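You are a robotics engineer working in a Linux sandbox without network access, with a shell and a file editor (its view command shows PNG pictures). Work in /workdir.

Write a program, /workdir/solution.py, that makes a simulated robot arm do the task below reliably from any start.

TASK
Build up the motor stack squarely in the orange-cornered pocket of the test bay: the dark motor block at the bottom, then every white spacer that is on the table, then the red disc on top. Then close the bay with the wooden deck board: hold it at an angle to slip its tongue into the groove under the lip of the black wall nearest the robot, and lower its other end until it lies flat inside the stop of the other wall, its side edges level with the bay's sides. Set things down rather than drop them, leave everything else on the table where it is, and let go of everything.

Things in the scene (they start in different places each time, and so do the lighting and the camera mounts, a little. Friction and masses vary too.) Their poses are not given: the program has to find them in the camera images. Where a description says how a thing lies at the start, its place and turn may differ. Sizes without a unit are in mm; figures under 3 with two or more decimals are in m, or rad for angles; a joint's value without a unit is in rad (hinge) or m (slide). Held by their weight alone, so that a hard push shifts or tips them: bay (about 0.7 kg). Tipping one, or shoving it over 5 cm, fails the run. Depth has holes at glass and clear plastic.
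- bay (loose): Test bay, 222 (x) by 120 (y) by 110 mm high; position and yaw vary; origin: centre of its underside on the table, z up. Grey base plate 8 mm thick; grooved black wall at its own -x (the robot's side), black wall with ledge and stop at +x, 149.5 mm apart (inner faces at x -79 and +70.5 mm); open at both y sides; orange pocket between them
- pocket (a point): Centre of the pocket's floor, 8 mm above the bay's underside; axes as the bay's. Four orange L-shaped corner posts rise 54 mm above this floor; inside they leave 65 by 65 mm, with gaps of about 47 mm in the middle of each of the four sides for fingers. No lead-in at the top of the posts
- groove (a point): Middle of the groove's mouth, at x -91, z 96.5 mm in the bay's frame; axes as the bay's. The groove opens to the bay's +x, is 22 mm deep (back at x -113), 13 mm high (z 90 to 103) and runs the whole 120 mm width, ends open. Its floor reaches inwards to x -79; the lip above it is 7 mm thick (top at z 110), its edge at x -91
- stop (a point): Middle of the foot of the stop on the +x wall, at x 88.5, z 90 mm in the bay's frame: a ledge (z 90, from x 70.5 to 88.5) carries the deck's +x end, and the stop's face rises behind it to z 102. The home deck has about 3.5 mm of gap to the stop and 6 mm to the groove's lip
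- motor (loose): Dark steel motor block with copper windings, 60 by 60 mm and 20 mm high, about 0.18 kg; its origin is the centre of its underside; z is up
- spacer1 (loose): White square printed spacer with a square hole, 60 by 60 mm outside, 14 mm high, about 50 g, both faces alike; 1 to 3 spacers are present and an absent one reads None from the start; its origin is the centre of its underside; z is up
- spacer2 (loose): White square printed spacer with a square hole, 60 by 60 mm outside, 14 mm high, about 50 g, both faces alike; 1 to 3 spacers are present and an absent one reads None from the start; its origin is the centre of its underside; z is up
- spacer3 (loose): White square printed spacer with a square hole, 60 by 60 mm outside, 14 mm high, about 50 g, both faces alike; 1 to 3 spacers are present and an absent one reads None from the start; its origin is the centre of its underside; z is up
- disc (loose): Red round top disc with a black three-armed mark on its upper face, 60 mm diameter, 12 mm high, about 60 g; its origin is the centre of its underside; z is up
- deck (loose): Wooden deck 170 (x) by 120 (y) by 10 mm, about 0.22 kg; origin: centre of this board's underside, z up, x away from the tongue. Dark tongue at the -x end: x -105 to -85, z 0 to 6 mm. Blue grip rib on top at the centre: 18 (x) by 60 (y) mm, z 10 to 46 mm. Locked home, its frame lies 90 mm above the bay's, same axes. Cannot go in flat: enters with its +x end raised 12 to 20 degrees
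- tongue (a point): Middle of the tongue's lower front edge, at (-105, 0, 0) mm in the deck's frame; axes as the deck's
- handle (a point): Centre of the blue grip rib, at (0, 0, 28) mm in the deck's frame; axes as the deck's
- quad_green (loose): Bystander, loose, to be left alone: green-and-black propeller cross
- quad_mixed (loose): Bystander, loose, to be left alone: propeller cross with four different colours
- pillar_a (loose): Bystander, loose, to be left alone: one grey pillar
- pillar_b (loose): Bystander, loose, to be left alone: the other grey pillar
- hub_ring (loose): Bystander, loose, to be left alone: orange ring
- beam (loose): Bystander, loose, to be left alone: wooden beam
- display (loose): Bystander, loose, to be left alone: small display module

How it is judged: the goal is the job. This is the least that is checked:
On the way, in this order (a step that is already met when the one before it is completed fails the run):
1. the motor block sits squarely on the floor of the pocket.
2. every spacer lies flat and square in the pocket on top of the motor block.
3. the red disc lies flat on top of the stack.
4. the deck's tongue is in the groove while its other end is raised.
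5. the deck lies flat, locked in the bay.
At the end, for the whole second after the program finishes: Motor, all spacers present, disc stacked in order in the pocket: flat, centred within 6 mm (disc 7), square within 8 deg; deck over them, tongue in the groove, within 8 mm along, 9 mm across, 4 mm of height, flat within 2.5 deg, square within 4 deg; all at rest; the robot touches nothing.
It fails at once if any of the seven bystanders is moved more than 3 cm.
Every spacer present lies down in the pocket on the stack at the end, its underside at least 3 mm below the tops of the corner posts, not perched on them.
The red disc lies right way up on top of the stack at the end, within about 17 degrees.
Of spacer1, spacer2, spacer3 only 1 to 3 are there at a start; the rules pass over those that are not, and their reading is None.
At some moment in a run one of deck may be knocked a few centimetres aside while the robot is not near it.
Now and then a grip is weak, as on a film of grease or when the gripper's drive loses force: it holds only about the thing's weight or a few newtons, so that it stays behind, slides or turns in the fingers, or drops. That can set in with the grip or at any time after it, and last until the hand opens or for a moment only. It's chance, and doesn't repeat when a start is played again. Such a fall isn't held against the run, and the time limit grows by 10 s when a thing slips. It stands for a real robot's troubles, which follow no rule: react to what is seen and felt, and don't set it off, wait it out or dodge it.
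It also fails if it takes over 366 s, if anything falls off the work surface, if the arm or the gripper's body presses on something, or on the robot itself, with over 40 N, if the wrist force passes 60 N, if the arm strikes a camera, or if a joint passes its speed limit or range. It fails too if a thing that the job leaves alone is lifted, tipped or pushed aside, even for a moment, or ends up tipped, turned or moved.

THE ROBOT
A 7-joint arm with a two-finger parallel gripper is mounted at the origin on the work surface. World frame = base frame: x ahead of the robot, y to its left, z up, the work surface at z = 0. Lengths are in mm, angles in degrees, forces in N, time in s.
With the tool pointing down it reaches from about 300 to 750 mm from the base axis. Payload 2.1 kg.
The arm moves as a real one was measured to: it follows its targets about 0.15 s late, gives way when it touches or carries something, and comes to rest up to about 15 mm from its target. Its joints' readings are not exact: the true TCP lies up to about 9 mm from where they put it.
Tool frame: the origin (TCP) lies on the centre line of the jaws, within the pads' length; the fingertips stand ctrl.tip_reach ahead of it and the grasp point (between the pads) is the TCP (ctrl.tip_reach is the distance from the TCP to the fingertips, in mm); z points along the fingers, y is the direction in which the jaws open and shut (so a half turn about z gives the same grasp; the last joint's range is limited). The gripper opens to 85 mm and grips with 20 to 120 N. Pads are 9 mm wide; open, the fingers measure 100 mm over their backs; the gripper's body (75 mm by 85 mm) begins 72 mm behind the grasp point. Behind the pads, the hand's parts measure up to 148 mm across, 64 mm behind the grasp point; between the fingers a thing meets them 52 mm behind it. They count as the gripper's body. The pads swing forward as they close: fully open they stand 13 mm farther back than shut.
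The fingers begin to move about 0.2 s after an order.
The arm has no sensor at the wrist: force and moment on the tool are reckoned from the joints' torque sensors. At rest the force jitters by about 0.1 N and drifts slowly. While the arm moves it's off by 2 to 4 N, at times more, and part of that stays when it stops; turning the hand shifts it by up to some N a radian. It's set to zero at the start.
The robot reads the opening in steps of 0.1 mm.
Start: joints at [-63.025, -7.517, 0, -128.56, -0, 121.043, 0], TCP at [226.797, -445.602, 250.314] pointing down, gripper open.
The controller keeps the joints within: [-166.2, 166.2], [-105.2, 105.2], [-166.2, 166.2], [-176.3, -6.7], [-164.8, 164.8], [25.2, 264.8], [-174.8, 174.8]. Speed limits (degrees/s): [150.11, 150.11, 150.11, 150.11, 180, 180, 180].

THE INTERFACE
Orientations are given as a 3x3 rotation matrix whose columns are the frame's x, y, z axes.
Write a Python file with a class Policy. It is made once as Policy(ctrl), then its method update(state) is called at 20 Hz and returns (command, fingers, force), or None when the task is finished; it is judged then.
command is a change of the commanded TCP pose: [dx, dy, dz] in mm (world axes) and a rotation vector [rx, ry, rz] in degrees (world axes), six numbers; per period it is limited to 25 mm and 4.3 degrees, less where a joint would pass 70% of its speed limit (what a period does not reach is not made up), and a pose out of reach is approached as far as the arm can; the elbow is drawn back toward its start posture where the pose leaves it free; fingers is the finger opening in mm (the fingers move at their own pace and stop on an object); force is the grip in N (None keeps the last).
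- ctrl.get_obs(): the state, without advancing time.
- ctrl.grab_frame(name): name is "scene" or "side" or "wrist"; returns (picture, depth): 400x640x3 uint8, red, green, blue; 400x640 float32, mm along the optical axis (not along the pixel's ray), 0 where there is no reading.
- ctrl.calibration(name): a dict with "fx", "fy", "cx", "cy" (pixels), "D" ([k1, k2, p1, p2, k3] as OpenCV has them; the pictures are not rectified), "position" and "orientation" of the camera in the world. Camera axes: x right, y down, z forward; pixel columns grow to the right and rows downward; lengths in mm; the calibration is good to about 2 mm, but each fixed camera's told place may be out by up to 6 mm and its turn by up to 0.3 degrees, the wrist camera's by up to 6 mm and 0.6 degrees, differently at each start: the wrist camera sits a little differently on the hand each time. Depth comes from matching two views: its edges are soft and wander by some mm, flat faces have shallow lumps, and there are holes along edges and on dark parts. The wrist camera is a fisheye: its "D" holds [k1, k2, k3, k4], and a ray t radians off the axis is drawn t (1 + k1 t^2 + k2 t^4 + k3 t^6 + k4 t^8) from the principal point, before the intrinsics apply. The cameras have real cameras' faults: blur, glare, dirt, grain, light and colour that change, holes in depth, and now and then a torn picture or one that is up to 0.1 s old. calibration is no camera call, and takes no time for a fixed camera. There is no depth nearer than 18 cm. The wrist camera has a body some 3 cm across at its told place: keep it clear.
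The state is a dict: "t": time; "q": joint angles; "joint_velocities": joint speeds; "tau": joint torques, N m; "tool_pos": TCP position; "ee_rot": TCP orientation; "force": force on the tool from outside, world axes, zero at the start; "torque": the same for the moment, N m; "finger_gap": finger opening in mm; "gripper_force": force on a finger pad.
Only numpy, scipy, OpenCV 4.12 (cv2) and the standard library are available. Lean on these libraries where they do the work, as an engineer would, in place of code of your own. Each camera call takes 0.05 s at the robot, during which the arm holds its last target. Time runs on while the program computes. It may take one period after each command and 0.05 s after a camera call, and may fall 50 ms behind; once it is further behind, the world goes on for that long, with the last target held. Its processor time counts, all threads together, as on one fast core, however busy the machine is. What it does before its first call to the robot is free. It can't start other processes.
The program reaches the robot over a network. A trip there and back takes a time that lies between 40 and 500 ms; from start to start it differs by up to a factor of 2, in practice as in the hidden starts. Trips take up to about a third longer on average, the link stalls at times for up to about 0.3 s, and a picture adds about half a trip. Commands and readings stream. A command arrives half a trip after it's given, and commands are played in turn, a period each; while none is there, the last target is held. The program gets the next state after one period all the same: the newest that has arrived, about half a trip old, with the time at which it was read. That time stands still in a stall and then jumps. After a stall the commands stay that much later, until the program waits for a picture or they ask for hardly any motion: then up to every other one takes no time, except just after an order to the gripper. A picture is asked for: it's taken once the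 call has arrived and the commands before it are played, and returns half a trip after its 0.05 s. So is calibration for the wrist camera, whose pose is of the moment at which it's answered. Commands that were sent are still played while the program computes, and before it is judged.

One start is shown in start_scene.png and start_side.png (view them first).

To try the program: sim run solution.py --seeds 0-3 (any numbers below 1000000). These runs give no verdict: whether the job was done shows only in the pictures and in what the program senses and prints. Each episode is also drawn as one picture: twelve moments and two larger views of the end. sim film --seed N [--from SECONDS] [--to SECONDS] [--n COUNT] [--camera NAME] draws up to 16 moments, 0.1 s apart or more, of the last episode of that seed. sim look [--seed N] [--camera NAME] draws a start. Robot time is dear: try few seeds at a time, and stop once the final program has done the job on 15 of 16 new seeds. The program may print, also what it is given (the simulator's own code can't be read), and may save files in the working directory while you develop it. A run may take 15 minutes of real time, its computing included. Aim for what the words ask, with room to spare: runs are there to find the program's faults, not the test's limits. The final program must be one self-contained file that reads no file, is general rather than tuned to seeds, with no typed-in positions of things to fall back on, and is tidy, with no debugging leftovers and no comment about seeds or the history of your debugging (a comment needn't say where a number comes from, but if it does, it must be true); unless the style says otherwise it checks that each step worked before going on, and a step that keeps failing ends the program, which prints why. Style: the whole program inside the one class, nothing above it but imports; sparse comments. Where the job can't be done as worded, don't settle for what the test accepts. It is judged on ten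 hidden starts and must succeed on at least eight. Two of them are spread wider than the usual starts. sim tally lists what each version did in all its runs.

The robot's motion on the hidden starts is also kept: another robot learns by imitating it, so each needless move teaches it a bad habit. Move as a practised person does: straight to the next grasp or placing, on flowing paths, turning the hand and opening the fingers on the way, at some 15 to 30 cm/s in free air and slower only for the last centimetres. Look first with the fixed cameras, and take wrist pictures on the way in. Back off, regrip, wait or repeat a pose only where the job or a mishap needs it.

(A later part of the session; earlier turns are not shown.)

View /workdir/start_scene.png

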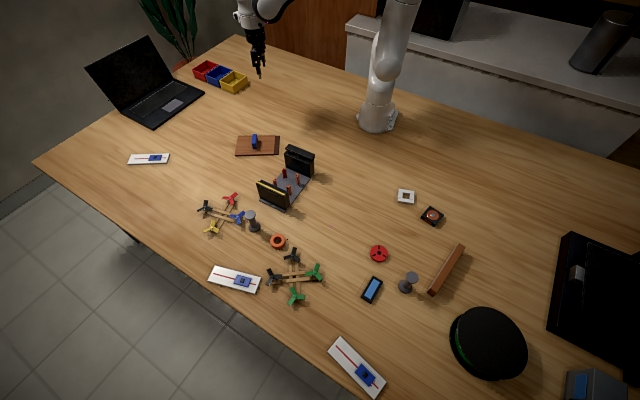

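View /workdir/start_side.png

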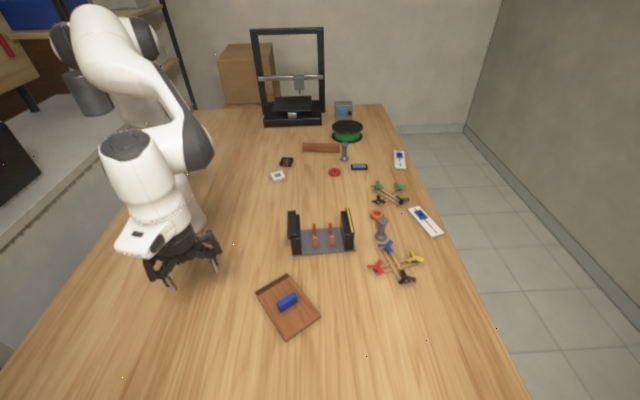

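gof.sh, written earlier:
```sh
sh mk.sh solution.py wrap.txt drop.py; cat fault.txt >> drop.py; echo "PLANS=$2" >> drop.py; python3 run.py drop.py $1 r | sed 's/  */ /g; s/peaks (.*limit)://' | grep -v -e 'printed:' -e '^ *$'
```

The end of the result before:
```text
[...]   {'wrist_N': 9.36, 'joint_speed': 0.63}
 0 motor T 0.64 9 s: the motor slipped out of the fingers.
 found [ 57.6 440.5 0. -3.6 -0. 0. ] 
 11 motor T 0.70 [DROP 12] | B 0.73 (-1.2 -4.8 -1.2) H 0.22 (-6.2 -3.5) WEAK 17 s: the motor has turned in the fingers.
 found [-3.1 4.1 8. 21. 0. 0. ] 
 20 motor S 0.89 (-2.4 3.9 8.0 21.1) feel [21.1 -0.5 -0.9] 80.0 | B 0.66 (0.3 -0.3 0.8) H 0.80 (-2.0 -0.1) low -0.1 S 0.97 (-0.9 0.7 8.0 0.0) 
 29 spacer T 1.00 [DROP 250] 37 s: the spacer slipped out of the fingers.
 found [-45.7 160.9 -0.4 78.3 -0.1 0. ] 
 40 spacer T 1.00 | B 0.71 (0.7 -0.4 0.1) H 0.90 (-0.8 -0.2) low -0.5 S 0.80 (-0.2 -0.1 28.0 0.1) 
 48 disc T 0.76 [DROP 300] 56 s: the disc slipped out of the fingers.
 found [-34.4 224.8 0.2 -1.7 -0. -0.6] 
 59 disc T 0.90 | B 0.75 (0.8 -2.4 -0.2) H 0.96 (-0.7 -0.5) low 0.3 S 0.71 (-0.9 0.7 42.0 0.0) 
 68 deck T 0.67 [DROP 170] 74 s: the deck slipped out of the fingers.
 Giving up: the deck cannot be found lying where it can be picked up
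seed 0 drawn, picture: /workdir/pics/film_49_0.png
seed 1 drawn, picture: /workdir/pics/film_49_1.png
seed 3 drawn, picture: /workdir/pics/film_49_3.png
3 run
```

```bash
cd /workdir; python3 -c "
import cv2,numpy as np
cv2.imwrite('pics/a.png',np.vstack([cv2.imread(f'pics/film_49_{s}.png')[760:1080] for s in (0,3)]))"
```

View /workdir/pics/a.png

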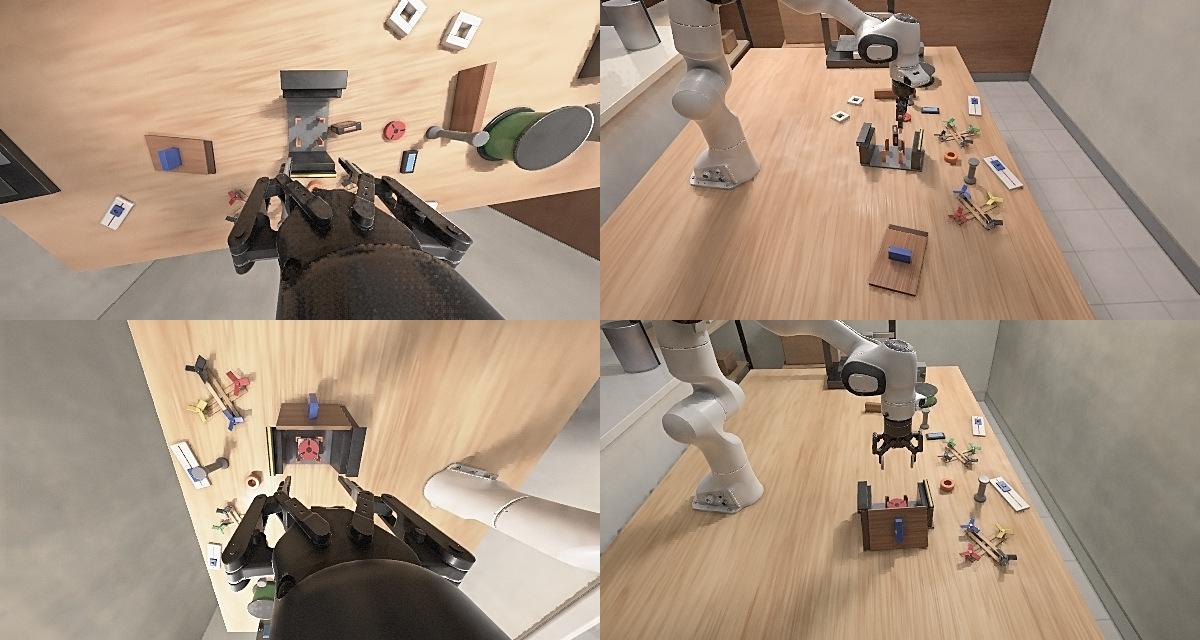

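```bash
cd /workdir; python3 - <<'E'
from ed import edit
edit('solution.py',"np.clip(pitch, -15, 15)","np.clip(pitch, -lean, lean)","obstacles, options = self.obstacles(), []",'obstacles, options, lean = self.obstacles(), [], 35 if kind == "deck" else 15',
"T[2, 2] > 0.6 and",'T[2, 2] > (0.25 if kind == "deck" else 0.6) and',
'''            hand = home @ np.linalg.inv(self.held) if self.carried == "deck" else self.grasp(self.carried, home)[0]
            there = np.r_[home[:2, 3], self.GRASP_HEIGHT[self.carried] + 5, self.heading(hand), 0, 0]
''','''            if self.carried != "deck":
                home = self.pose(*home[:3, 3], self.heading(self.grasp(self.carried, home)[0]))
            there = self.goal_for(home @ np.linalg.inv(self.held))
            there[4:] = np.clip(there[4:], -35, 35)
''',"self.lower(there, mouth=25)","self.lower(there, mouth=15)",
'''            forces.append(self.state["force"][2])
            if forces[-1] - np.median(forces) > 3 and self.state["tool_pos"][2] - self.trail[-9][2, 3] > 0.8:
                break
''','''            states.append(self.state)
            before, now = states[-3], self.state
            push = now["force"][2] - np.median([s["force"][2] for s in states])
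            stalled = before["tool_pos"][2] - now["tool_pos"][2] < 9 * (now["t"] - before["t"])
            if push > 3 and stalled and now["tool_pos"][2] - self.trail[-9][2, 3] > 0.5 or push > 20:
                break
''','''start, speed, forces = self.goal.copy(), 0.0, [self.state["force"][2]]''','''start, speed, states = self.goal.copy(), 0.0, [self.state] * 3''')
E
sh gof.sh 0,1,3 "{44:dict(deck=25),-105:dict(deck=4),-129:dict(deck=170)}"; python3 show.py 1
```

View /workdir/pics/b.png

```text
seed 0: ran (66.8 s, 2.26 s of it while the program computed)
  {'wrist_N': 8.48, 'joint_speed': 0.4}
 0 motor T 0.94 | B 0.86 (7.4 2.1 -0.9) H 1.00 (-0.1 -0.0) low -0.7 S 0.86 (-0.1 -0.2 8.0 -0.0) 
 14 spacer T 1.00 | B 0.86 (-0.3 0.5 -0.0) H 0.84 (0.2 -0.1) low -0.0 S 0.77 (-0.4 0.4 28.0 0.1) 
 25 spacer T 1.00 | B 0.88 (-0.0 -0.9 -0.2) H 0.80 (-0.2 -0.1) low -0.1 S 0.91 (-0.6 0.4 42.0 -0.9) 
 36 disc T 0.75 | B 0.89 (0.3 0.0 0.1) H 0.95 (-1.2 -0.2) low 0.0 S 0.72 (-2.0 -0.6 56.0 0.1) 
 45 deck T 0.67 | B 0.35 (1.1 0.1 -0.0) H 0.73 (-0.4 0.4 -0.1 0.7 -0.1 0.4) [DROP 25] 54 s: the deck slipped out of the fingers.
 found [ 22.4 -3.3 84.2 0.6 -15. -0.5] 
 56 deck S 0.58 (21.8 -15.4 84.1 0.3 -15.0 -0.4) | B 0.38 (-1.3 0.0 -0.0) H 0.65 (0.5 13.3 -0.3 0.2 -0.1 0.5) low 2.6 | B 0.60 (1.4 -0.1 0.0) S 0.86 (-4.2 -0.3 90.1 0.0) The stack is built and the bay is closed.
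seed 1: ran (126.66 s, 4.19 s of it while the program computed)
  {'wrist_N': 30.38, 'joint_speed': 0.33}
 0 motor T 0.77 | B 0.82 (-1.2 -2.9 -0.8) H 0.93 (0.4 0.2) low -0.8 S 0.89 (0.2 0.1 8.0 0.0) 
 14 spacer T 1.00 | B 0.88 (0.3 0.9 0.2) H 1.00 (0.2 -0.5) low -0.1 S 0.81 (-0.1 0.4 28.0 0.7) 
 25 disc T 0.70 | B 0.85 (-0.3 -1.1 -0.1) H 0.86 (-0.6 -0.1) low 0.3 S 0.69 (-1.0 0.4 42.0 0.1) 
 35 deck T 0.75 | B 0.51 (-0.1 0.0 -0.0) H 0.86 (-0.8 2.2 -0.3 0.6 -0.1 -0.2) [DROP 4] low 22.1 The deck does not lie down; lining up again.
 | B 0.38 (7.1 0.3 -0.0) H 0.67 (-10.9 -2.1 -0.8 -0.5 0.0 -0.0) low 28.5 The deck does not lie down; lining up again.
 | B 0.20 (-8.2 0.5 -0.1) H 0.66 (-0.8 1.0 -0.2 0.6 -0.0 -0.4) low 30.9 The deck does not lie down; lining up again.
 51 s: the deck does not go home.
 low 29.8 found [-139.8 -319.2 0.2 -69.1 0. -0. ] 
 56 deck T 0.75 | B 0.40 (4.3 0.3 -0.0) H 0.86 (-0.9 2.6 -0.6 0.4 -0.1 0.1) low 10.1 The deck does not lie down; lining up again.
 | B 0.14 (2.7 -0.1 0.0) H 0.84 (0.2 0.3 -0.0 -0.2 -0.0 -0.2) low 10.4 The deck does not lie down; lining up again.
 | B 0.12 (4.0 -0.2 0.0) H 0.84 (0.1 -0.1 -0.1 -0.1 -0.1 -0.5) low 9.9 The deck does not lie down; lining up again.
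 75 s: the deck does not go home.
 low 4.9 found [-150. -310.9 0.1 -69.2 0. -0. ] 
 81 deck T 0.77 86 s: the deck slipped out of the fingers.
 found [-149.7 -312.6 0.1 -68.9 0. -0. ] 
 88 deck T 0.77 | B 0.16 (7.0 -0.2 0.0) H 0.86 (-0.9 2.3 -0.3 0.1 -0.0 0.0) low 10.2 The deck does not lie down; lining up again.
 | B 0.14 (4.6 -0.2 0.0) H 0.82 (0.2 0.3 -0.3 -0.1 -0.0 -0.3) low 10.2 The deck does not lie down; lining up again.
 | B 0.12 (6.2 -0.2 0.0) H 0.82 (0.0 -0.0 -0.1 0.1 -0.0 0.1) low 9.9 The deck does not lie down; lining up again.
 106 s: the deck does not go home.
 low 4.7 found [-149.5 -311.1 0.1 -69.5 0. -0. ] 
 112 deck T 0.78 | B 0.13 (4.8 -0.2 0.0) H 0.86 (-0.8 2.9 -0.5 -0.1 -0.1 -0.3) low 10.2 The deck does not lie down; lining up again.
 | B 0.12 (6.1 -0.3 0.0) H 0.83 (0.1 0.3 -0.2 0.0 -0.1 -0.4) DEV CUT
seed 3: ran (68.53 s, 2.73 s of it while the program computed)
  {'wrist_N': 8.56, 'joint_speed': 0.62}
 0 motor T 0.64 | B 0.69 (-1.2 -4.5 -1.2) H 0.82 (0.1 0.1) WEAK low -1.3 S 0.83 (-1.1 0.8 8.0 0.0) 
 15 spacer T 1.00 | B 0.71 (0.2 0.8 0.2) H 0.90 (-0.9 -0.4) low -0.1 S 0.80 (0.4 0.6 28.0 0.1) 
 26 disc T 0.76 | B 0.65 (0.0 -0.1 0.0) H 0.96 (-0.4 -0.3) low -0.2 S 0.63 (-1.1 0.4 42.0 0.0) 
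 38 deck T 0.67 [DROP 170] 45 s: the deck slipped out of the fingers.
 found [ -9.5 -93. 46.1 -0.2 0.9 51.4] 
 47 deck S 0.55 (-8.6 -98.9 38.6 -0.3 1.0 51.4) 51 s: the deck sits crooked in the fingers.
 low 6.5 found [ -67.7 -286.9 -0.1 -20. 0. 0. ] 
 57 deck T 0.82 | B 0.44 (-0.0 0.1 0.0) H 0.79 (-1.0 2.3 -1.5 0.4 -0.1 1.0) low -1.4 | B 0.63 (0.2 0.0 -0.0) S 0.85 (-1.3 -2.1 89.7 -0.2) The stack is built and the bay is closed.
seed 0 drawn, picture: /workdir/pics/film_52_0.png
seed 1 drawn, picture: /workdir/pics/film_52_1.png
seed 3 drawn, picture: /workdir/pics/film_52_3.png
3 run
```

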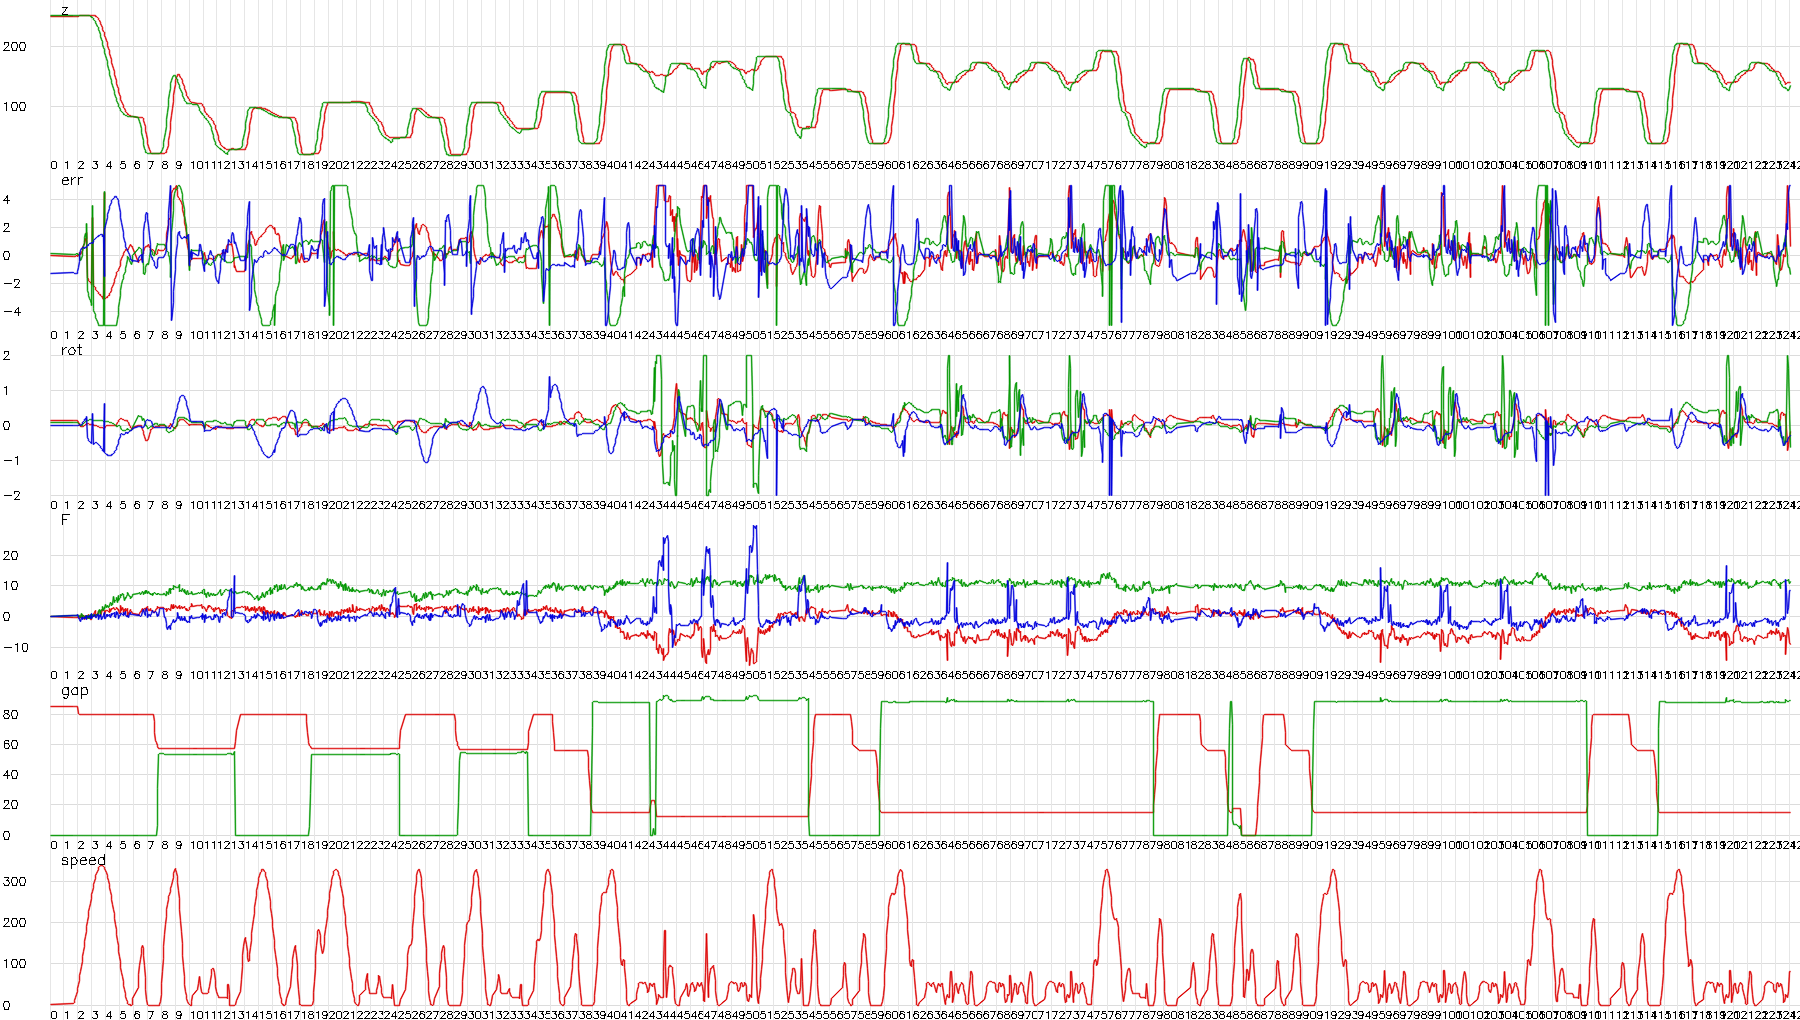

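```bash
cd /workdir; cat > t5.py <<'E'
from dbg import *
from solution import *
g={};exec(open('solution.py').read().replace("        return np.average((np","        self.dbg=(uv,normal,miss,weight,strength,x[6:])\n        return np.average((np"),g);P=g['Policy'](None);o=[]
for s,i in ((0,0),(1,0),(1,1),(1,3),(3,0),(9,0),(10,0),(11,0)):
    v,k,T,oth,q,t,g=[f for f in loadr(s)[1] if f[1]=='bay' and 'deck' in dict(f[3])][i]
    q,B=P.fit(v,'bay',g,(2,.8,.2,.2,.1,.1),oth,(5,3,2,1.5));uv,n,m,w,st,b=P.dbg;c=np.median(uv,0).astype(int)-55
    im=cv2.resize(np.clip(v.image[c[1]:c[1]+110,c[0]:c[0]+110,::-1]*[110,150,180],0,255).astype('u1'),None,fx=4,fy=4,interpolation=cv2.INTER_CUBIC)
    for a,d,ww in zip((uv-c+.5)*4,n*m[:,None]*4,st):
        cv2.circle(im,tuple(a.astype(int)),2,(0,255,0) if ww>.3 else (0,0,255),-1);cv2.line(im,tuple(a.astype(int)),tuple((a+d).astype(int)),(255,255,0),1,cv2.LINE_AA)
    cv2.putText(im,f'{s} {q:.2f} {b.round(1)}',(5,15),0,.5,(255,255,0));o.append(im)
sheet(o,'pics/a.png',4)
E
python3 t5.py
```

View /workdir/pics/a.png

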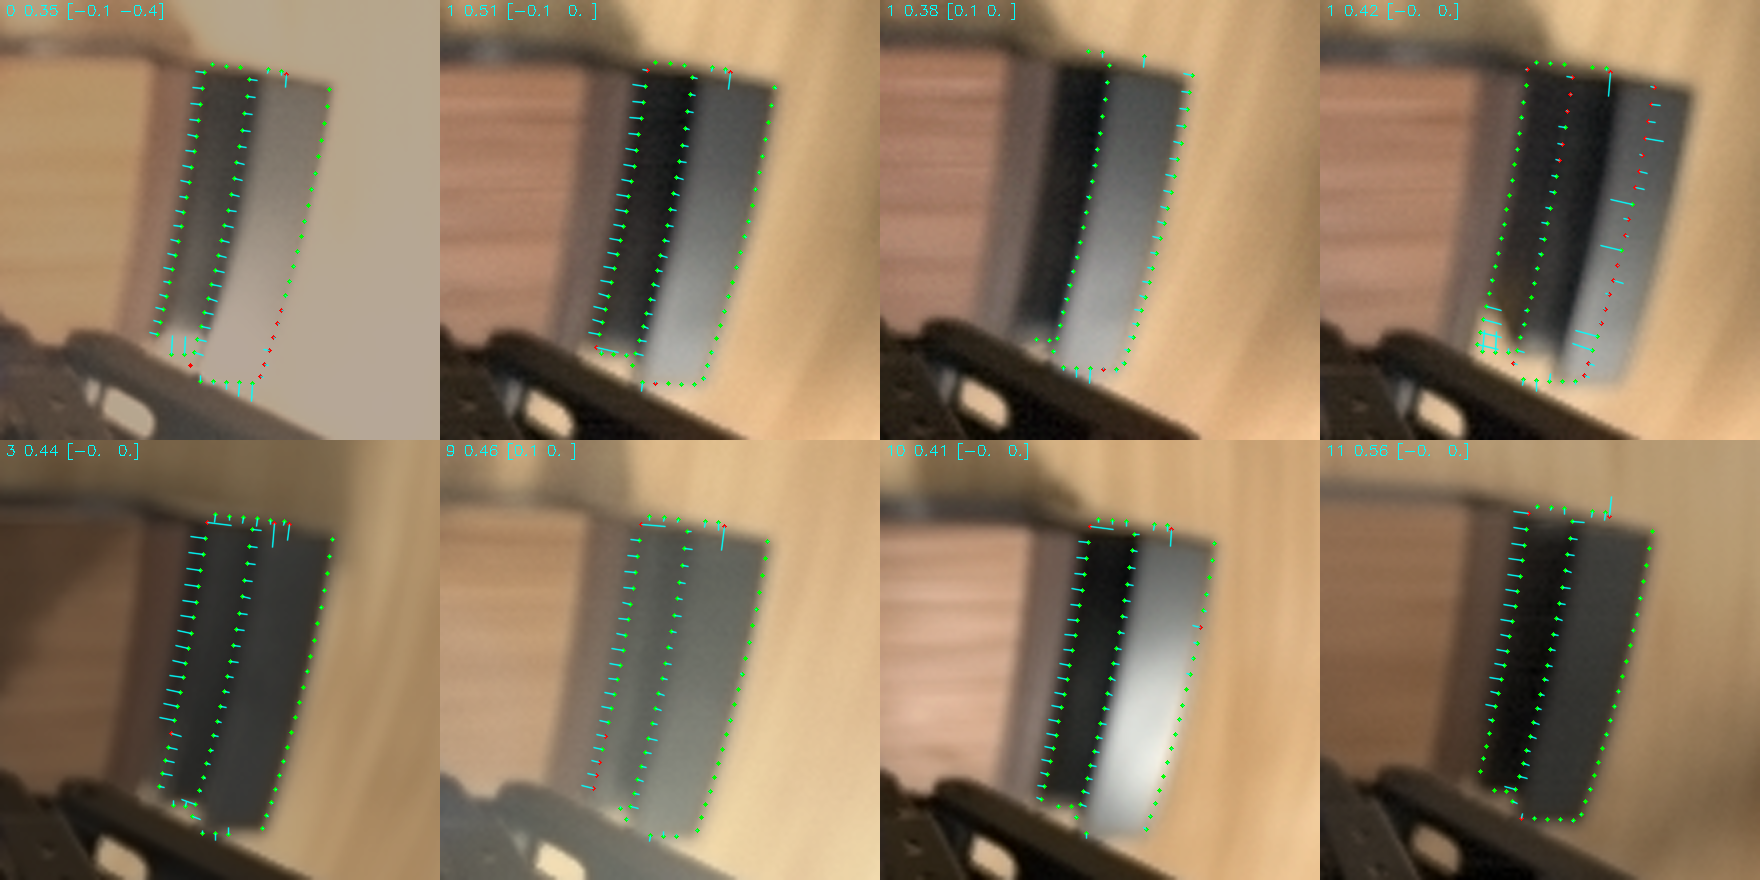

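```bash
cd /workdir; python3 - <<'E'
from ed import edit
s=open('solution.py').read()
def cut(a,b,new):
    global s
    i=s.index(a);j=s.index(b,i);s=s[:i]+new+s[j:]
cut("        walls = [box(","        return {\n",'''        walls = [box(x0, x1, -60, 60, z0, z1, black, False) for x0, x1, z0, z1 in (
            (-119.5, -79, 8, 90), (-119.5, -113, 90, 103), (-119.5, -91, 103, 110),
            (70.5, 98.5, 8, 90), (88.5, 98.5, 90, 102))]
        tops = [box(-113, -79, -60, 60, 90, 90.1, (0.05, 0.06, 0.1)),
                box(-119.5, -91, -60, 60, 110, 110.1, (0.3, 0.35, 0.48), True, (0.9, 1.15, 1.6)),
                box(70.5, 88.5, -60, 60, 90, 90.1, black),
                box(88.5, 98.5, -60, 60, 102, 102.1, (1.1, 1.25, 0.7))]
''')
cut("    def refit_bay(","    def spot(",'''    def refit_bay(self, view, others=()):
        others = [*view.gripper, *self.stacked(), *others]
        if "deck" in dict(others):
            seen, bay = self.fit(view, "bay", self.bay, (2, 0.8, 0.2, 0.2, 0.1, 0.1), others)
        else:
            fits = []
            for shift in product((0, -20, 20), repeat=2):
                guess = self.bay @ self.pose(*shift)
                fits.append(self.fit(view, "bay", guess, (10, 10, 0.3, 5, 0.1, 0.1), others, (10, 5, 3, 2, 1.5)))
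                if fits[-1][0] > 0.55:
                    break
            seen, bay = max(fits, key=itemgetter(0))
        if seen > 0.35:
            self.bay = bay
        return seen > 0.35

''')
cut("        for _ in range(3):\n            yield from self.unhook()","        yield from self.release(56.0)",'''        yield from self.unhook()
        yield from self.carry_to(self.tongue_at(-60, 16, 15))
        self.free = np.zeros(6)
        way = (-80, 4, 15), (-103, 1.8, 15), (-107.5, 1.5, 6), (-108, 2, 0)
        yield from self.move(*(self.placing(self.tongue_at(*w)) for w in way), speed=50)
        if (yield from self.lower(self.placing(self.tongue_at(-105.5, 0, 0)))) > 4:
            yield from self.unhook()
            raise self.Mishap("the deck does not lie down")
''')
open('solution.py','w').write(s.replace("key=lambda hit: hit[0]","key=itemgetter(0)").replace("key=lambda option: option[0]","key=itemgetter(0)").replace("key=lambda hit: -hit[0]","key=itemgetter(0), reverse=True"))
edit('solution.py',"*posts, *walls]","*posts, *walls, *tops]","from types","from operator import itemgetter\nfrom types",
'''                spot = yield from self.put_back(home)
''','''                may_have_pushed_bay = kind == "deck" and np.linalg.norm(spot[:2] - self.bay[:2, 3]) < 60
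                spot = yield from self.put_back(home)
                if may_have_pushed_bay:
                    yield from self.look_down_on(self.bay[:3, 3], kind)
''','''            near_bay = self.distance(spot[None], self.bay, self.BOUNDS["bay"])[0] < 90
            yaw = self.heading(self.bay) if near_bay and kind != "deck" else self.goal[3]
            height = (130 if kind == "deck" else 100) + 65 * near_bay
            yield from self.travel(np.r_[self.apply(self.pose(*spot[:2], height, yaw), (30, 0, 0)), yaw, 0, 0], 80.0)
            view = yield from self.look(settle=0.5)
            if near_bay and self.refit_bay(view):
                self.fix = view.fix
''','''            view = yield from self.look_down_on(spot, kind)
''','''    def search(''','''    def look_down_on(self, spot, kind):
        near_bay = self.distance(spot[None], self.bay, self.BOUNDS["bay"])[0] < 90
        yaw = self.heading(self.bay) if near_bay and kind != "deck" else self.goal[3]
        above = self.pose(*spot[:2], (130 if kind == "deck" else 100) + 65 * near_bay, yaw)
        yield from self.travel(np.r_[self.apply(above, (30, 0, 0)), yaw, 0, 0], 80.0)
        view = yield from self.look(settle=0.5)
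        if near_bay:
            self.fix = view.fix
            inside = self.distance(view.points, self.bay, ((-65, -60, 86), (60, 60, 150))) == 0
            self.refit_bay(view, [("deck", self.bay @ self.pose(z=self.LEDGE))] if inside.sum() > 400 else ())
        return view

    def search(''',"abs(z - self.LEDGE) < 12","abs(z - self.LEDGE) < 30")
E
python3 -c "
from dbg import *
from solution import *
np.set_printoptions(precision=1,suppress=True,linewidth=220)
P=Policy(None)
for s in (0,3,5,6,8,9,10,11):
  for v,k,T,oth,q,t,g in loadr(s)[1]:
    if k=='bay':
      P.bay=g;q2,T2=P.fit(v,k,g,*(((2,.8,.2,.2,.1,.1),oth) if 'deck' in dict(oth) else ((10,10,.3,5,.1,.1),oth,(10,5,3,2,1.5))));print('D'*('deck' in dict(oth))+'%d>%d'%(q*100,q2*100),P.difference(T2,T)[[0,1]],(P.distance(v.points,g,((-65,-60,86),(60,60,150)))==0).sum(),end='; ')
  print()
"; awk 'length>120{print FNR": "length}' solution.py | tr '\n' ' '; wc -l solution.py
```

```text
85>84 [0.2 0.2] 0; 86>82 [0.2 0.1] 28; 88>83 [ 0.2 -0.2] 21; 88>85 [ 0.1 -0.1] 0; D35>54 [0.3 0.1] 819; 28>32 [-21.5   0. ] 704; D37>52 [ 0.3 -0. ] 989; D60>64 [-0.  0.] 898; 
68>57 [0. 0.] 0; 70>58 [ 0.  -0.1] 13; 64>56 [ 0.  -0.1] 0; 62>68 [ 0.3 -0.2] 7; D44>50 [ 0.3 -0. ] 799; D62>51 [ 0. -0.] 981; 
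74>75 [ 0.5 -0.2] 0; 64>69 [0.7 0. ] 24; 75>74 [0.7 0.3] 40; 69>74 [0.6 0.2] 27; 62>59 [0.7 0.5] 29; D59>65 [ 0.7 -1.3] 1067; D68>62 [-0.1  1.8] 1006; 
68>71 [0.6 1.7] 0; 72>68 [0.3 0.7] 11; 65>68 [0.5 1.9] 0; D75>69 [ 0.4 -2.8] 753; D67>59 [0.2 1.1] 1052; 
93>80 [0.1 0.1] 0; 87>83 [0.1 0. ] 17; 82>79 [0.1 0. ] 14; 86>72 [0.1 0.2] 15; 85>78 [0.2 0.1] 0; D68>72 [0.2 0.2] 943; D62>56 [ 0. -0.] 1021; 
73>76 [ 0.1 -0.1] 0; 70>69 [ 0.2 -0. ] 13; 70>69 [ 0.2 -0.1] 12; 72>64 [0.1 0.2] 12; 69>61 [ 0.1 -0. ] 0; D46>58 [0.4 0.1] 741; D63>57 [ 0. -0.] 1018; 
90>89 [ 0.1 -0.1] 35; 88>88 [ 0.2 -0.1] 131; 90>90 [ 0.1 -0.3] 96; 90>84 [0.2 0.1] 103; 88>80 [0.2 0.1] 114; D40>56 [-2.7  0.6] 1101; D33>58 [-1.3  0.2] 965; 
79>78 [0.2 0.1] 0; 83>67 [0.1 0.1] 93; 80>71 [ 0.1 -0.2] 64; 68>60 [0.2 0. ] 104; 78>68 [0.2 0.2] 47; D57>63 [ 0.4 -0.1] 1058; D62>65 [-0.  0.] 972; 
347: 122 489: 126 621: 141 622: 127 634: 130 719: 143 783: 132 814: 133 824: 122 845: 124 887 solution.py
```

```bash
cd /workdir; python3 - <<'E'
from ed import edit
edit('solution.py',"            way = (x, 2, 12), (-78, 4, 15)\n","            rise = max(z - self.LEDGE, 2)\n            way = (x, rise, 12), (-78, rise + 2, 15)\n")
E
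sh gof.sh 0,1 "{44:dict(deck=55),-105:dict(deck=4)}"; sed -n '1,150p;225,420p' solution.py
```

```text
seed 0: ran (66.51 s, 2.8 s of it while the program computed)
  {'wrist_N': 8.69, 'joint_speed': 0.45}
 0 motor T 0.86 | B 0.80 (7.5 1.6 -0.6) H 0.95 (-0.3 -0.1) low -0.8 S 0.75 (0.5 -0.2 8.0 -0.0) 
 14 spacer T 1.00 | B 0.78 (-0.1 0.5 0.1) H 0.84 (0.1 -0.2) low 0.1 S 0.77 (-0.4 0.6 28.0 0.1) 
 25 spacer T 1.00 | B 0.83 (-0.0 -1.2 -0.0) H 0.80 (-1.2 -0.0) low -0.2 S 0.86 (-1.1 0.4 42.0 -0.0) 
 36 disc T 0.72 | B 0.90 (0.1 0.2 0.0) H 0.95 (-1.8 -0.2) low -0.1 S 0.72 (-0.2 -0.1 56.0 0.0) 
 45 deck T 0.63 [DROP 55] | B 0.47 (0.7 0.2 0.0) H 0.35 (-1.0 -4.8 0.2 -0.1 0.0 -0.0) WEAK 53 s: the deck has turned in the fingers.
 found [ 22. -14.6 83.5 -0.3 -15.9 -0.3] 
 55 deck S 0.83 (21.7 -14.9 83.4 -0.1 -15.9 -0.3) | B 0.52 (-1.0 0.0 0.0) H 0.66 (0.6 3.3 -0.4 -0.2 -0.1 1.2) low 2.0 | B 0.63 (1.2 0.0 0.0) S 0.87 (-3.4 -0.7 90.0 0.2) The stack is built and the bay is closed.
seed 1: ran (47.86 s, 1.89 s of it while the program computed)
  {'wrist_N': 26.86, 'joint_speed': 0.33}
 0 motor T 0.81 | B 0.81 (-1.1 -2.8 -0.6) H 0.92 (0.0 -0.1) low -0.9 S 0.94 (-0.4 0.6 8.0 -0.0) 
 14 spacer T 1.00 | B 0.83 (0.3 0.7 0.3) H 0.96 (0.4 -0.4) WEAK low -1.2 S 0.77 (-0.8 0.5 28.0 0.2) 
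 26 disc T 0.76 | B 0.87 (-0.4 -1.2 -0.2) H 0.81 (-0.7 -0.2) low 0.1 S 0.65 (-0.7 0.4 42.0 0.0) 
 35 deck T 0.77 | B 0.62 (0.5 -0.1 0.0) H 0.85 (-0.7 2.1 -0.4 0.4 -0.1 -0.2) [DROP 4] 44 s: the deck slipped out of the fingers.
 found [ 0.4 -1.6 90. 0.2 0.1 -0.1] The stack is built and the bay is closed.
seed 0 drawn, picture: /workdir/pics/film_54_0.png
seed 1 drawn, picture: /workdir/pics/film_54_1.png
2 run
from contextlib import suppress
from itertools import chain, islice, product
from operator import itemgetter
from types import SimpleNamespace

import cv2
import numpy as np
from scipy import ndimage
from scipy.spatial import cKDTree
from scipy.spatial.transform import Rotation


class Policy:
    DT = 0.05
    DOWN = np.diag([1.0, -1.0, -1.0])
    HEIGHT = {"motor": 20.0, "spacer": 14.0, "disc": 12.0, "deck": 10.0, "bay": 62.0}
    WIDTH = {"motor": 60.0, "spacer": 60.0, "disc": 60.0, "deck": 18.0}
    WEIGHT = {"motor": 1.8, "spacer": 0.5, "disc": 0.6, "deck": 2.2}
    GRASP_HEIGHT = {"motor": 19.5, "spacer": 17.5, "disc": 17.0, "deck": 35.0}
    SYMMETRY = {"motor": 90, "spacer": 90, "disc": 1, "deck": 360}
    BOUNDS = {"motor": ((-30, -30, 0), (30, 30, 20)), "spacer": ((-30, -30, 0), (30, 30, 14)),
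              "disc": ((-30, -30, 0), (30, 30, 12)), "deck": ((-105, -60, 0), (85, 60, 46)),
              "bay": ((-119, -60, 0), (103, 60, 110))}
    FLOOR, POST_TOP, LEDGE = 8.0, 62.0, 90.0
    TRIES = 6
    WORKSPACE = (480.0, 0.0, 0.0), (290, 620)

    LINKS = [(0, 333, 0), (0, 0, -90), (0, 316, 90), (82.5, 0, 90), (-82.5, 384, -90), (0, 0, 90), (88, 107, 90)]
    TOOL_LENGTH = 172.426
    START = [-63.025, -7.517, 0, -128.56, 0, 121.043, 0]

    # Straight pieces of the open gripper's outline in the tool frame, measured from wrist pictures.
    GRIPPER_EDGES = [
        (-13.0, 70.3, -82.6, -13.4, 71.9, -68.8), (-13.4, 69.7, -62.2, -12.8, 64.8, -60.7),
        (-7.5, 63.5, -58.0, -7.4, 57.8, -55.5), (-16.9, 50.4, -62.8, -16.6, 45.4, -61.7),
        (-8.9, 42.3, -51.7, -10.0, 42.6, -19.2), (-18.0, 29.4, -74.8, -18.2, 21.4, -84.2),
        (-10.4, 13.0, -73.3, -9.0, -1.4, -73.6), (-9.9, -5.4, -73.5, -10.4, -12.9, -73.5),
        (-17.8, -18.8, -86.7, -17.8, -23.5, -81.1), (5.9, -45.3, -38.2, 6.3, -45.9, -2.5),
        (-16.8, -45.1, -60.0, -16.4, -49.5, -61.9), (-6.8, -61.4, -55.4, -6.5, -67.0, -56.6),
        (-12.6, -65.9, -59.8, -12.2, -72.5, -61.3), (-12.0, -73.1, -69.1, -11.7, -70.9, -91.2),
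    ]

    # Arm model for the feed-forward, in SI units: (at the flange, at the joints).
    SPRING = np.repeat([682, 13.0], 3), [40, 30, 50, 25, 35, 25, 10]
    DAMPER = np.repeat([38, 1.9], 3), [4.8, 6.8, 6.3, 5.6, 3.7, 2.1, 1.8]
    MASS = np.repeat([1.8, 0], 3), [0.33, 1.0, 0.38, 0.09, 0.06, 0.1, 0.01]
    WRIST_MASS = 2.7
    FRICTION = 0.92 * np.array([0.8, 1.07, 0.72, 0.93, 0.75, 0.88, 0.43])
    SAG = np.array([-0.04, -1.16, -0.04, 0.86, 0.08, 0.02, 0.1])

    class Mishap(Exception):
        pass

    def __init__(self, ctrl):
        cv2.setNumThreads(1)
        self.ctrl, self.state = ctrl, None
        self.shapes = self.build_shapes()
        self.joints, self.rates = np.array(self.START), np.zeros(7)
        self.sent = self.kinematics()[0]
        self.goal = self.goal_for(self.sent)
        self.trail = [self.sent] * 14
        self.trim, self.slack, self.free = np.zeros(6), np.zeros(7), np.ones(6)
        self.opening, self.grip, self.load = 80.0, 50.0, 0.0
        self.carried, self.held, self.failed_yaws = None, None, []
        self.stack, self.fix = [], np.eye(4)
        self.job = self.run()

    def update(self, state):
        self.state = state
        try:
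            next(self.job)
        except StopIteration:
            return None
        except self.Mishap as why:
            print(f"Giving up: {why}")
            return None
        return self.servo(), self.opening, self.grip

    # The job

    def run(self):
        self.calibrate_wrist()
        self.survey()
        for kind in ("motor", "spacer", "disc", "deck"):
            while self.loose[kind]:
                self.loose[kind].sort(key=lambda T: np.linalg.norm(T[:2, 3] - self.bay[:2, 3]))
                yield from self.install(kind, self.loose[kind].pop(0))
                self.stack.append(kind)
        print("The stack is built and the bay is closed.")

    def calibrate_wrist(self):
        """Correct the wrist camera's told place by where it sees the gripper."""
        self.lens, hand = self.ctrl.calibration("wrist"), self.hand()
        self.mount = np.linalg.inv(hand) @ self.frame(self.lens["orientation"], self.lens["position"])
        for _ in range(3):
            view = self.make_view(*self.ctrl.grab_frame("wrist"), self.lens, hand @ self.mount, hand[:3, 3])
            view.T = self.mount
            seen, offset = self.fit(view, "gripper", np.eye(4), (3, 3, 3, 0.3, 0.3, 0.3), searches=(8, 5, 3, 2, 1.5))
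            if seen > 0.65:
                self.mount = np.linalg.inv(offset) @ self.mount
                return

    def survey(self):
        views = self.fixed_views()
        self.loose = {kind: self.locate(views, kind)[:3 if kind == "spacer" else 1] for kind in self.HEIGHT}
        for kind, found in self.loose.items():
            if not found:
                raise self.Mishap(f"no {kind} in sight")
        bay = self.loose.pop("bay")[0]
        fits = [self.fit(view, "bay", bay, (8, 8, 0.1, 6, 0.1, 0.1), searches=(3, 2, 1.5))[1] for view in views]
        self.bay = self.nudged(bay, np.mean([self.difference(T, bay) for T in fits], axis=0))
        self.loose["deck"] = [self.tongue_end(views, *self.loose["deck"])]
        points = np.vstack([view.points for view in views])
        points = points[(points[:, 2] > 12) & (points[:, 2] < 200) & (np.hypot(points[:, 0], points[:, 1]) > 200)]
        points = points[cKDTree(points).query_ball_point(points, 12, return_length=True) > 4]
        for kind, T in [("bay", self.bay), *self.lying()]:
            points = points[self.distance(points, T, self.BOUNDS[kind]) > (40 if kind == "bay" else 18)]
        self.clutter = points[np.unique(points // 10, axis=0, return_index=True)[1]]

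    def install(self, kind, T):
        home, self.failed_yaws = T, []
        for attempt in range(self.TRIES):
            try:
                yield from self.pick(kind, T, attempt > 0)
                yield from self.close_bay() if kind == "deck" else self.stack_up(kind)
                return
            except self.Mishap as why:
                print(f"{self.state['t']:.0f} s: {why}.")
            spot = self.state["tool_pos"].copy()
            yield from self.brake()
            if self.holding():
                may_have_pushed_bay = kind == "deck" and np.linalg.norm(spot[:2] - self.bay[:2, 3]) < 60
                spot = yield from self.put_back(home)
                if may_have_pushed_bay:
                    yield from self.look_down_on(self.bay[:3, 3], kind)
            T = yield from self.search(kind, spot)
            if self.seated(kind, T):
                return
        raise self.Mishap(f"the {kind} is not in place after {self.TRIES} tries")

    def seat(self, kind):
        return self.LEDGE if kind == "deck" else self.FLOOR + sum(self.HEIGHT[k] for k in self.stack)

    def seated(self, kind, T):
        x, y, z, *turn = self.difference(np.linalg.inv(self.bay) @ T, self.pose(z=self.seat(kind)))
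        period = self.SYMMETRY[kind]
        skew = (turn[2] + period / 2) % period - period / 2
        limits = (6.5, 7, 3, 2, 3) if kind == "deck" else (5, 5, 4, 6, 15)
        return np.all(np.abs([x, y, z, np.hypot(*turn[:2]), skew]) < limits)

            self.failed_yaws.append(self.goal[3])
            raise self.Mishap(f"the fingers did not close on the {kind}")

    def holding(self):
        return self.carried is not None and self.state["finger_gap"] > self.WIDTH[self.carried] - 12

    # Placing

    def placing(self, place):
        """The goal that brings the carried thing to a pose in the bay's frame."""
        return self.goal_for(np.linalg.inv(self.fix) @ self.bay @ place @ np.linalg.inv(self.held))

    def carry_to(self, place):
        """Hover at place, and measure the carried thing and the bay in one picture."""
        kind = self.carried
        if -self.held[2, 2] < np.cos(np.radians(10)):
            raise self.Mishap(f"the {kind} sits crooked in the fingers")
        yield from self.travel(self.placing(place))
        view = yield from self.look()
        T = view.hand @ self.held
        if not self.refit_bay(view, [(kind, T)]) and not self.stack:
            raise self.Mishap("the bay cannot be made out")
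        spread = (3, 5, 1, 2, 0.5, 2) if kind == "deck" else (4, 4, 0.3, 0.5, 0.3, 0.1)
        seen, T = self.fit(view, kind, T, spread, self.surroundings(view))
        if seen < 0.4:
            raise self.Mishap(f"the {kind} has turned in the fingers")
        self.held, self.fix = np.linalg.inv(view.hand) @ T, view.fix

    def stack_up(self, kind):
        seat = self.pose(z=self.seat(kind))
        for shift in ((0, 0), (0, 0), (1.8, 0), (-1.8, 0)):
            yield from self.carry_to(self.pose(z=max(self.POST_TOP, seat[2, 3]) + 24))
            mouth = self.POST_TOP - seat[2, 3]
            short = yield from self.lower(self.placing(seat @ self.pose(*shift)), mouth)
            if short < (3.5 if 0 < mouth < 12 else 6):
                break
            print(f"The {kind} caught {short:.0f} mm above its seat; lining up again.")
            if mouth > 12 and abs(short - mouth) < 6:
                self.held[2, 3] += short - mouth
        else:
            raise self.Mishap(f"the {kind} does not go into the pocket")
        yield from self.release(80.0)
        view = yield from self.look(self.fix, settle=0)
        seen, T = self.fit(view, kind, self.bay @ seat, (3, 3, 0.3, 3, 0.1, 0.1), self.surroundings(view), (3, 2, 1.5))
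        if seen < 0.45 or not self.seated(kind, T):
            raise self.Mishap(f"the {kind} does not look seated")

    def tongue_at(self, x, rise, tilt):
        return self.pose(x, 0, self.LEDGE + rise, pitch=-tilt) @ self.pose(x=105)

    def close_bay(self):
        yield from self.unhook()
        yield from self.carry_to(self.tongue_at(-60, 16, 15))
        self.free = np.zeros(6)
        way = (-80, 4, 15), (-103, 1.8, 15), (-107.5, 1.5, 6), (-108, 2, 0)
        yield from self.move(*(self.placing(self.tongue_at(*w)) for w in way), speed=50)
        if (yield from self.lower(self.placing(self.tongue_at(-105.5, 0, 0)))) > 4:
            yield from self.unhook()
            raise self.Mishap("the deck does not lie down")
        yield from self.release(56.0)
        yield from self.move(self.goal + (0, 0, 70, 0, 0, 0))
        view = yield from self.look()
        T = self.bay @ self.pose(z=self.LEDGE)
        self.refit_bay(view, [("deck", T)])
        seen, T = self.fit(view, "deck", T, (5, 5, 1, 3, 1, 1), self.surroundings(view))
        if seen < 0.45 or not self.seated("deck", T):
            raise self.Mishap("the deck does not look locked")

    def unhook(self):
        """Draw the held deck's tongue out of the groove, if it is in there."""
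        x, y, z = self.apply(np.linalg.inv(self.bay) @ self.fix @ self.hand() @ self.held, (-105, 0, 0))
        if -118 < x < -82 and abs(y) < 60 and abs(z - self.LEDGE) < 30:
            rise = max(z - self.LEDGE, 2)
            way = (x, rise, 12), (-78, rise + 2, 15)
            yield from self.move(*(self.placing(self.pose(y=y) @ self.tongue_at(*w)) for w in way), speed=50)
        self.free = np.ones(6)

    def release(self, opening):
        self.carried, self.opening, self.load = None, opening, 0.0
        yield from self.wait(0.45)
        self.free = np.ones(6)

    # After a mishap

    def brake(self):
        step = self.goal_for(self.trail[-1]) - self.goal_for(self.trail[-2])
        self.free = np.ones(6)
        for share in (0.85, 0.65, 0.4, 0.15):
            self.goal = self.goal + share * step
            yield

    def put_back(self, home):
        """Set the carried thing down where it first lay, and return where it left the hand."""
        with suppress(self.Mishap):
            if self.carried != "deck":
                home = self.pose(*home[:3, 3], self.heading(self.grasp(self.carried, home)[0]))
            there = self.goal_for(home @ np.linalg.inv(self.held))
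            there[4:] = np.clip(there[4:], -35, 35)
            yield from self.travel(there + (0, 0, 55, 0, 0, 0))
            yield from self.lower(there, mouth=15)
            yield from self.release(80.0)
        return self.state["tool_pos"].copy()

    def look_down_on(self, spot, kind):
        near_bay = self.distance(spot[None], self.bay, self.BOUNDS["bay"])[0] < 90
        yaw = self.heading(self.bay) if near_bay and kind != "deck" else self.goal[3]
        above = self.pose(*spot[:2], (130 if kind == "deck" else 100) + 65 * near_bay, yaw)
        yield from self.travel(np.r_[self.apply(above, (30, 0, 0)), yaw, 0, 0], 80.0)
        view = yield from self.look(settle=0.5)
        if near_bay:
            self.fix = view.fix
            inside = self.distance(view.points, self.bay, ((-65, -60, 86), (60, 60, 150))) == 0
            self.refit_bay(view, [("deck", self.bay @ self.pose(z=self.LEDGE))] if inside.sum() > 400 else ())
        return view

    def search(self, kind, spot):
        """Find a thing that got away near spot, be it flat on the table, in its seat or leaning on something."""
        if self.state["finger_gap"] > 10 and self.opening == 0:
            yield from self.release(80.0)
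        self.carried, self.load = None, 0.0
        for _ in range(3):
            view = yield from self.look_down_on(spot, kind)
            hits = []
            for frame, reach, tilt in [(self.bay @ self.pose(z=self.seat(kind)), 4, 0.3), (self.pose(*spot[:2]), 70, 0.1),
                                       *((T, 45, 1.0) for T in self.new_faces(view, kind, spot))]:
                seen, T = self.spot(view, kind, frame, reach, range(0, self.SYMMETRY[kind], 9), tilt)
                if kind == "motor":
                    T = max((T @ self.pose(yaw=a) for a in range(0, 90, 3)), key=lambda T: self.support(view, kind, T))
                if T[2, 2] > (0.25 if kind == "deck" else 0.6) and not self.known(T):
                    hits.append((seen * self.support(view, kind, T) * (0.9 if tilt == 1 else 1), T))
            score, T = max(hits, key=itemgetter(0), default=(0, None))
            if score > 0.33:
                if not self.face_up(view, kind, T):
                    raise self.Mishap(f"the {kind} has landed upside down")
                return T
            found = [T for T in self.locate(self.fixed_views(), kind) if not self.known(T)]
            spot = found[0][:3, 3] if found and np.linalg.norm(found[0][:3, 3] - spot) > 20 else self.bay[:3, 3]
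        raise self.Mishap(f"the {kind} cannot be found lying where it can be picked up")

    def face_up(self, view, kind, T):
        points = [(r, 0, self.BOUNDS[kind][1][2]) for r in (0, -13, 13)]
        centre, *beside = self.sample(view, self.pixels(view, self.apply(T, points))[None])[0]
        blue_rib, black_mark = centre[2] > 1.3 * centre[0], centre[0] < 0.9 * np.max(beside, axis=0)[0]
        return {"deck": blue_rib, "disc": black_mark}.get(kind, True)

    def known(self, T):
        return any(np.linalg.norm((T - other)[:3, 3]) < 20 for _, other in self.lying()) or \
            any(np.linalg.norm((T - other)[:3, 3]) < 8 for _, other in self.stacked())

    def new_faces(self, view, kind, spot):
        """Poses for a thing whose top would be a flat patch of depth that nothing known accounts for."""
        points = view.points[(view.points[:, 2] > 7) & (np.linalg.norm(view.points[:, :2] - spot[:2], axis=1) < 190)]
        for other, T in [("bay", self.bay), *self.stacked(), *self.lying()]:
            for solid in self.shapes[other]:
                points = points[self.distance(points, T, (solid.low.min(0), solid.top.max(0))) > 7]
        points = points[cKDTree(self.clutter).query(points)[0] > 15]
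        random, radius = np.random.default_rng(0), 100 if kind == "deck" else 40
        for _ in range(3):
            if len(points) < 40:
                return
            patches = []
            for centre in random.choice(points, 60):
                near = np.linalg.norm(points - centre, axis=1) < radius
                normal = np.cross(*(random.choice(points[near], 2) - centre))
                patches.append(near & (np.abs((points - centre) @ normal) < 2 * np.linalg.norm(normal)))
            patch = max(patches, key=np.sum)
            if patch.sum() < 30:
                return
            centre = points[patch].mean(0)
            normal = np.linalg.svd(points[patch] - centre, full_matrices=False)[2][2]
            lean = Rotation.align_vectors(normal * np.sign(normal[2]), (0, 0, 1))[0]
            yield self.frame(lean.as_matrix(), centre) @ self.pose(z=-self.HEIGHT[kind])
            points = points[~patch]

    def support(self, view, kind, T):
        """The share of the depth readings across a thing's top that agree with its pose."""
        top = np.linalg.inv(T @ self.pose(z=self.HEIGHT[kind]))
        points, eye = self.apply(top, view.points), self.apply(top, view.T[:3, 3])
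        out = np.abs(eye + (points - eye) * (eye[2] / (eye[2] - points[:, 2:])))[:, :2].max(1)
        inner, outer = {"motor": (0, 31), "spacer": (16, 26), "disc": (0, 20), "deck": (38, 55)}[kind]
        across = (out > inner) & (out < outer)
        return np.sum(np.abs(points[across, 2]) < 4) / max(across.sum(), 20)

    # Keeping clear

    def lying(self):
        return [(kind, T) for kind, poses in self.loose.items() for T in poses]

    def stacked(self):
        levels = np.cumsum([self.FLOOR] + [self.HEIGHT[kind] for kind in self.stack])
        return [(kind, self.bay @ self.pose(z=z)) for kind, z in zip(self.stack, levels)]

    def obstacles(self):
        things = [("bay", self.bay), *self.lying()]
        return np.vstack([self.clutter] + [self.apply(T, s.skin) for kind, T in things for s in self.shapes[kind]])
```

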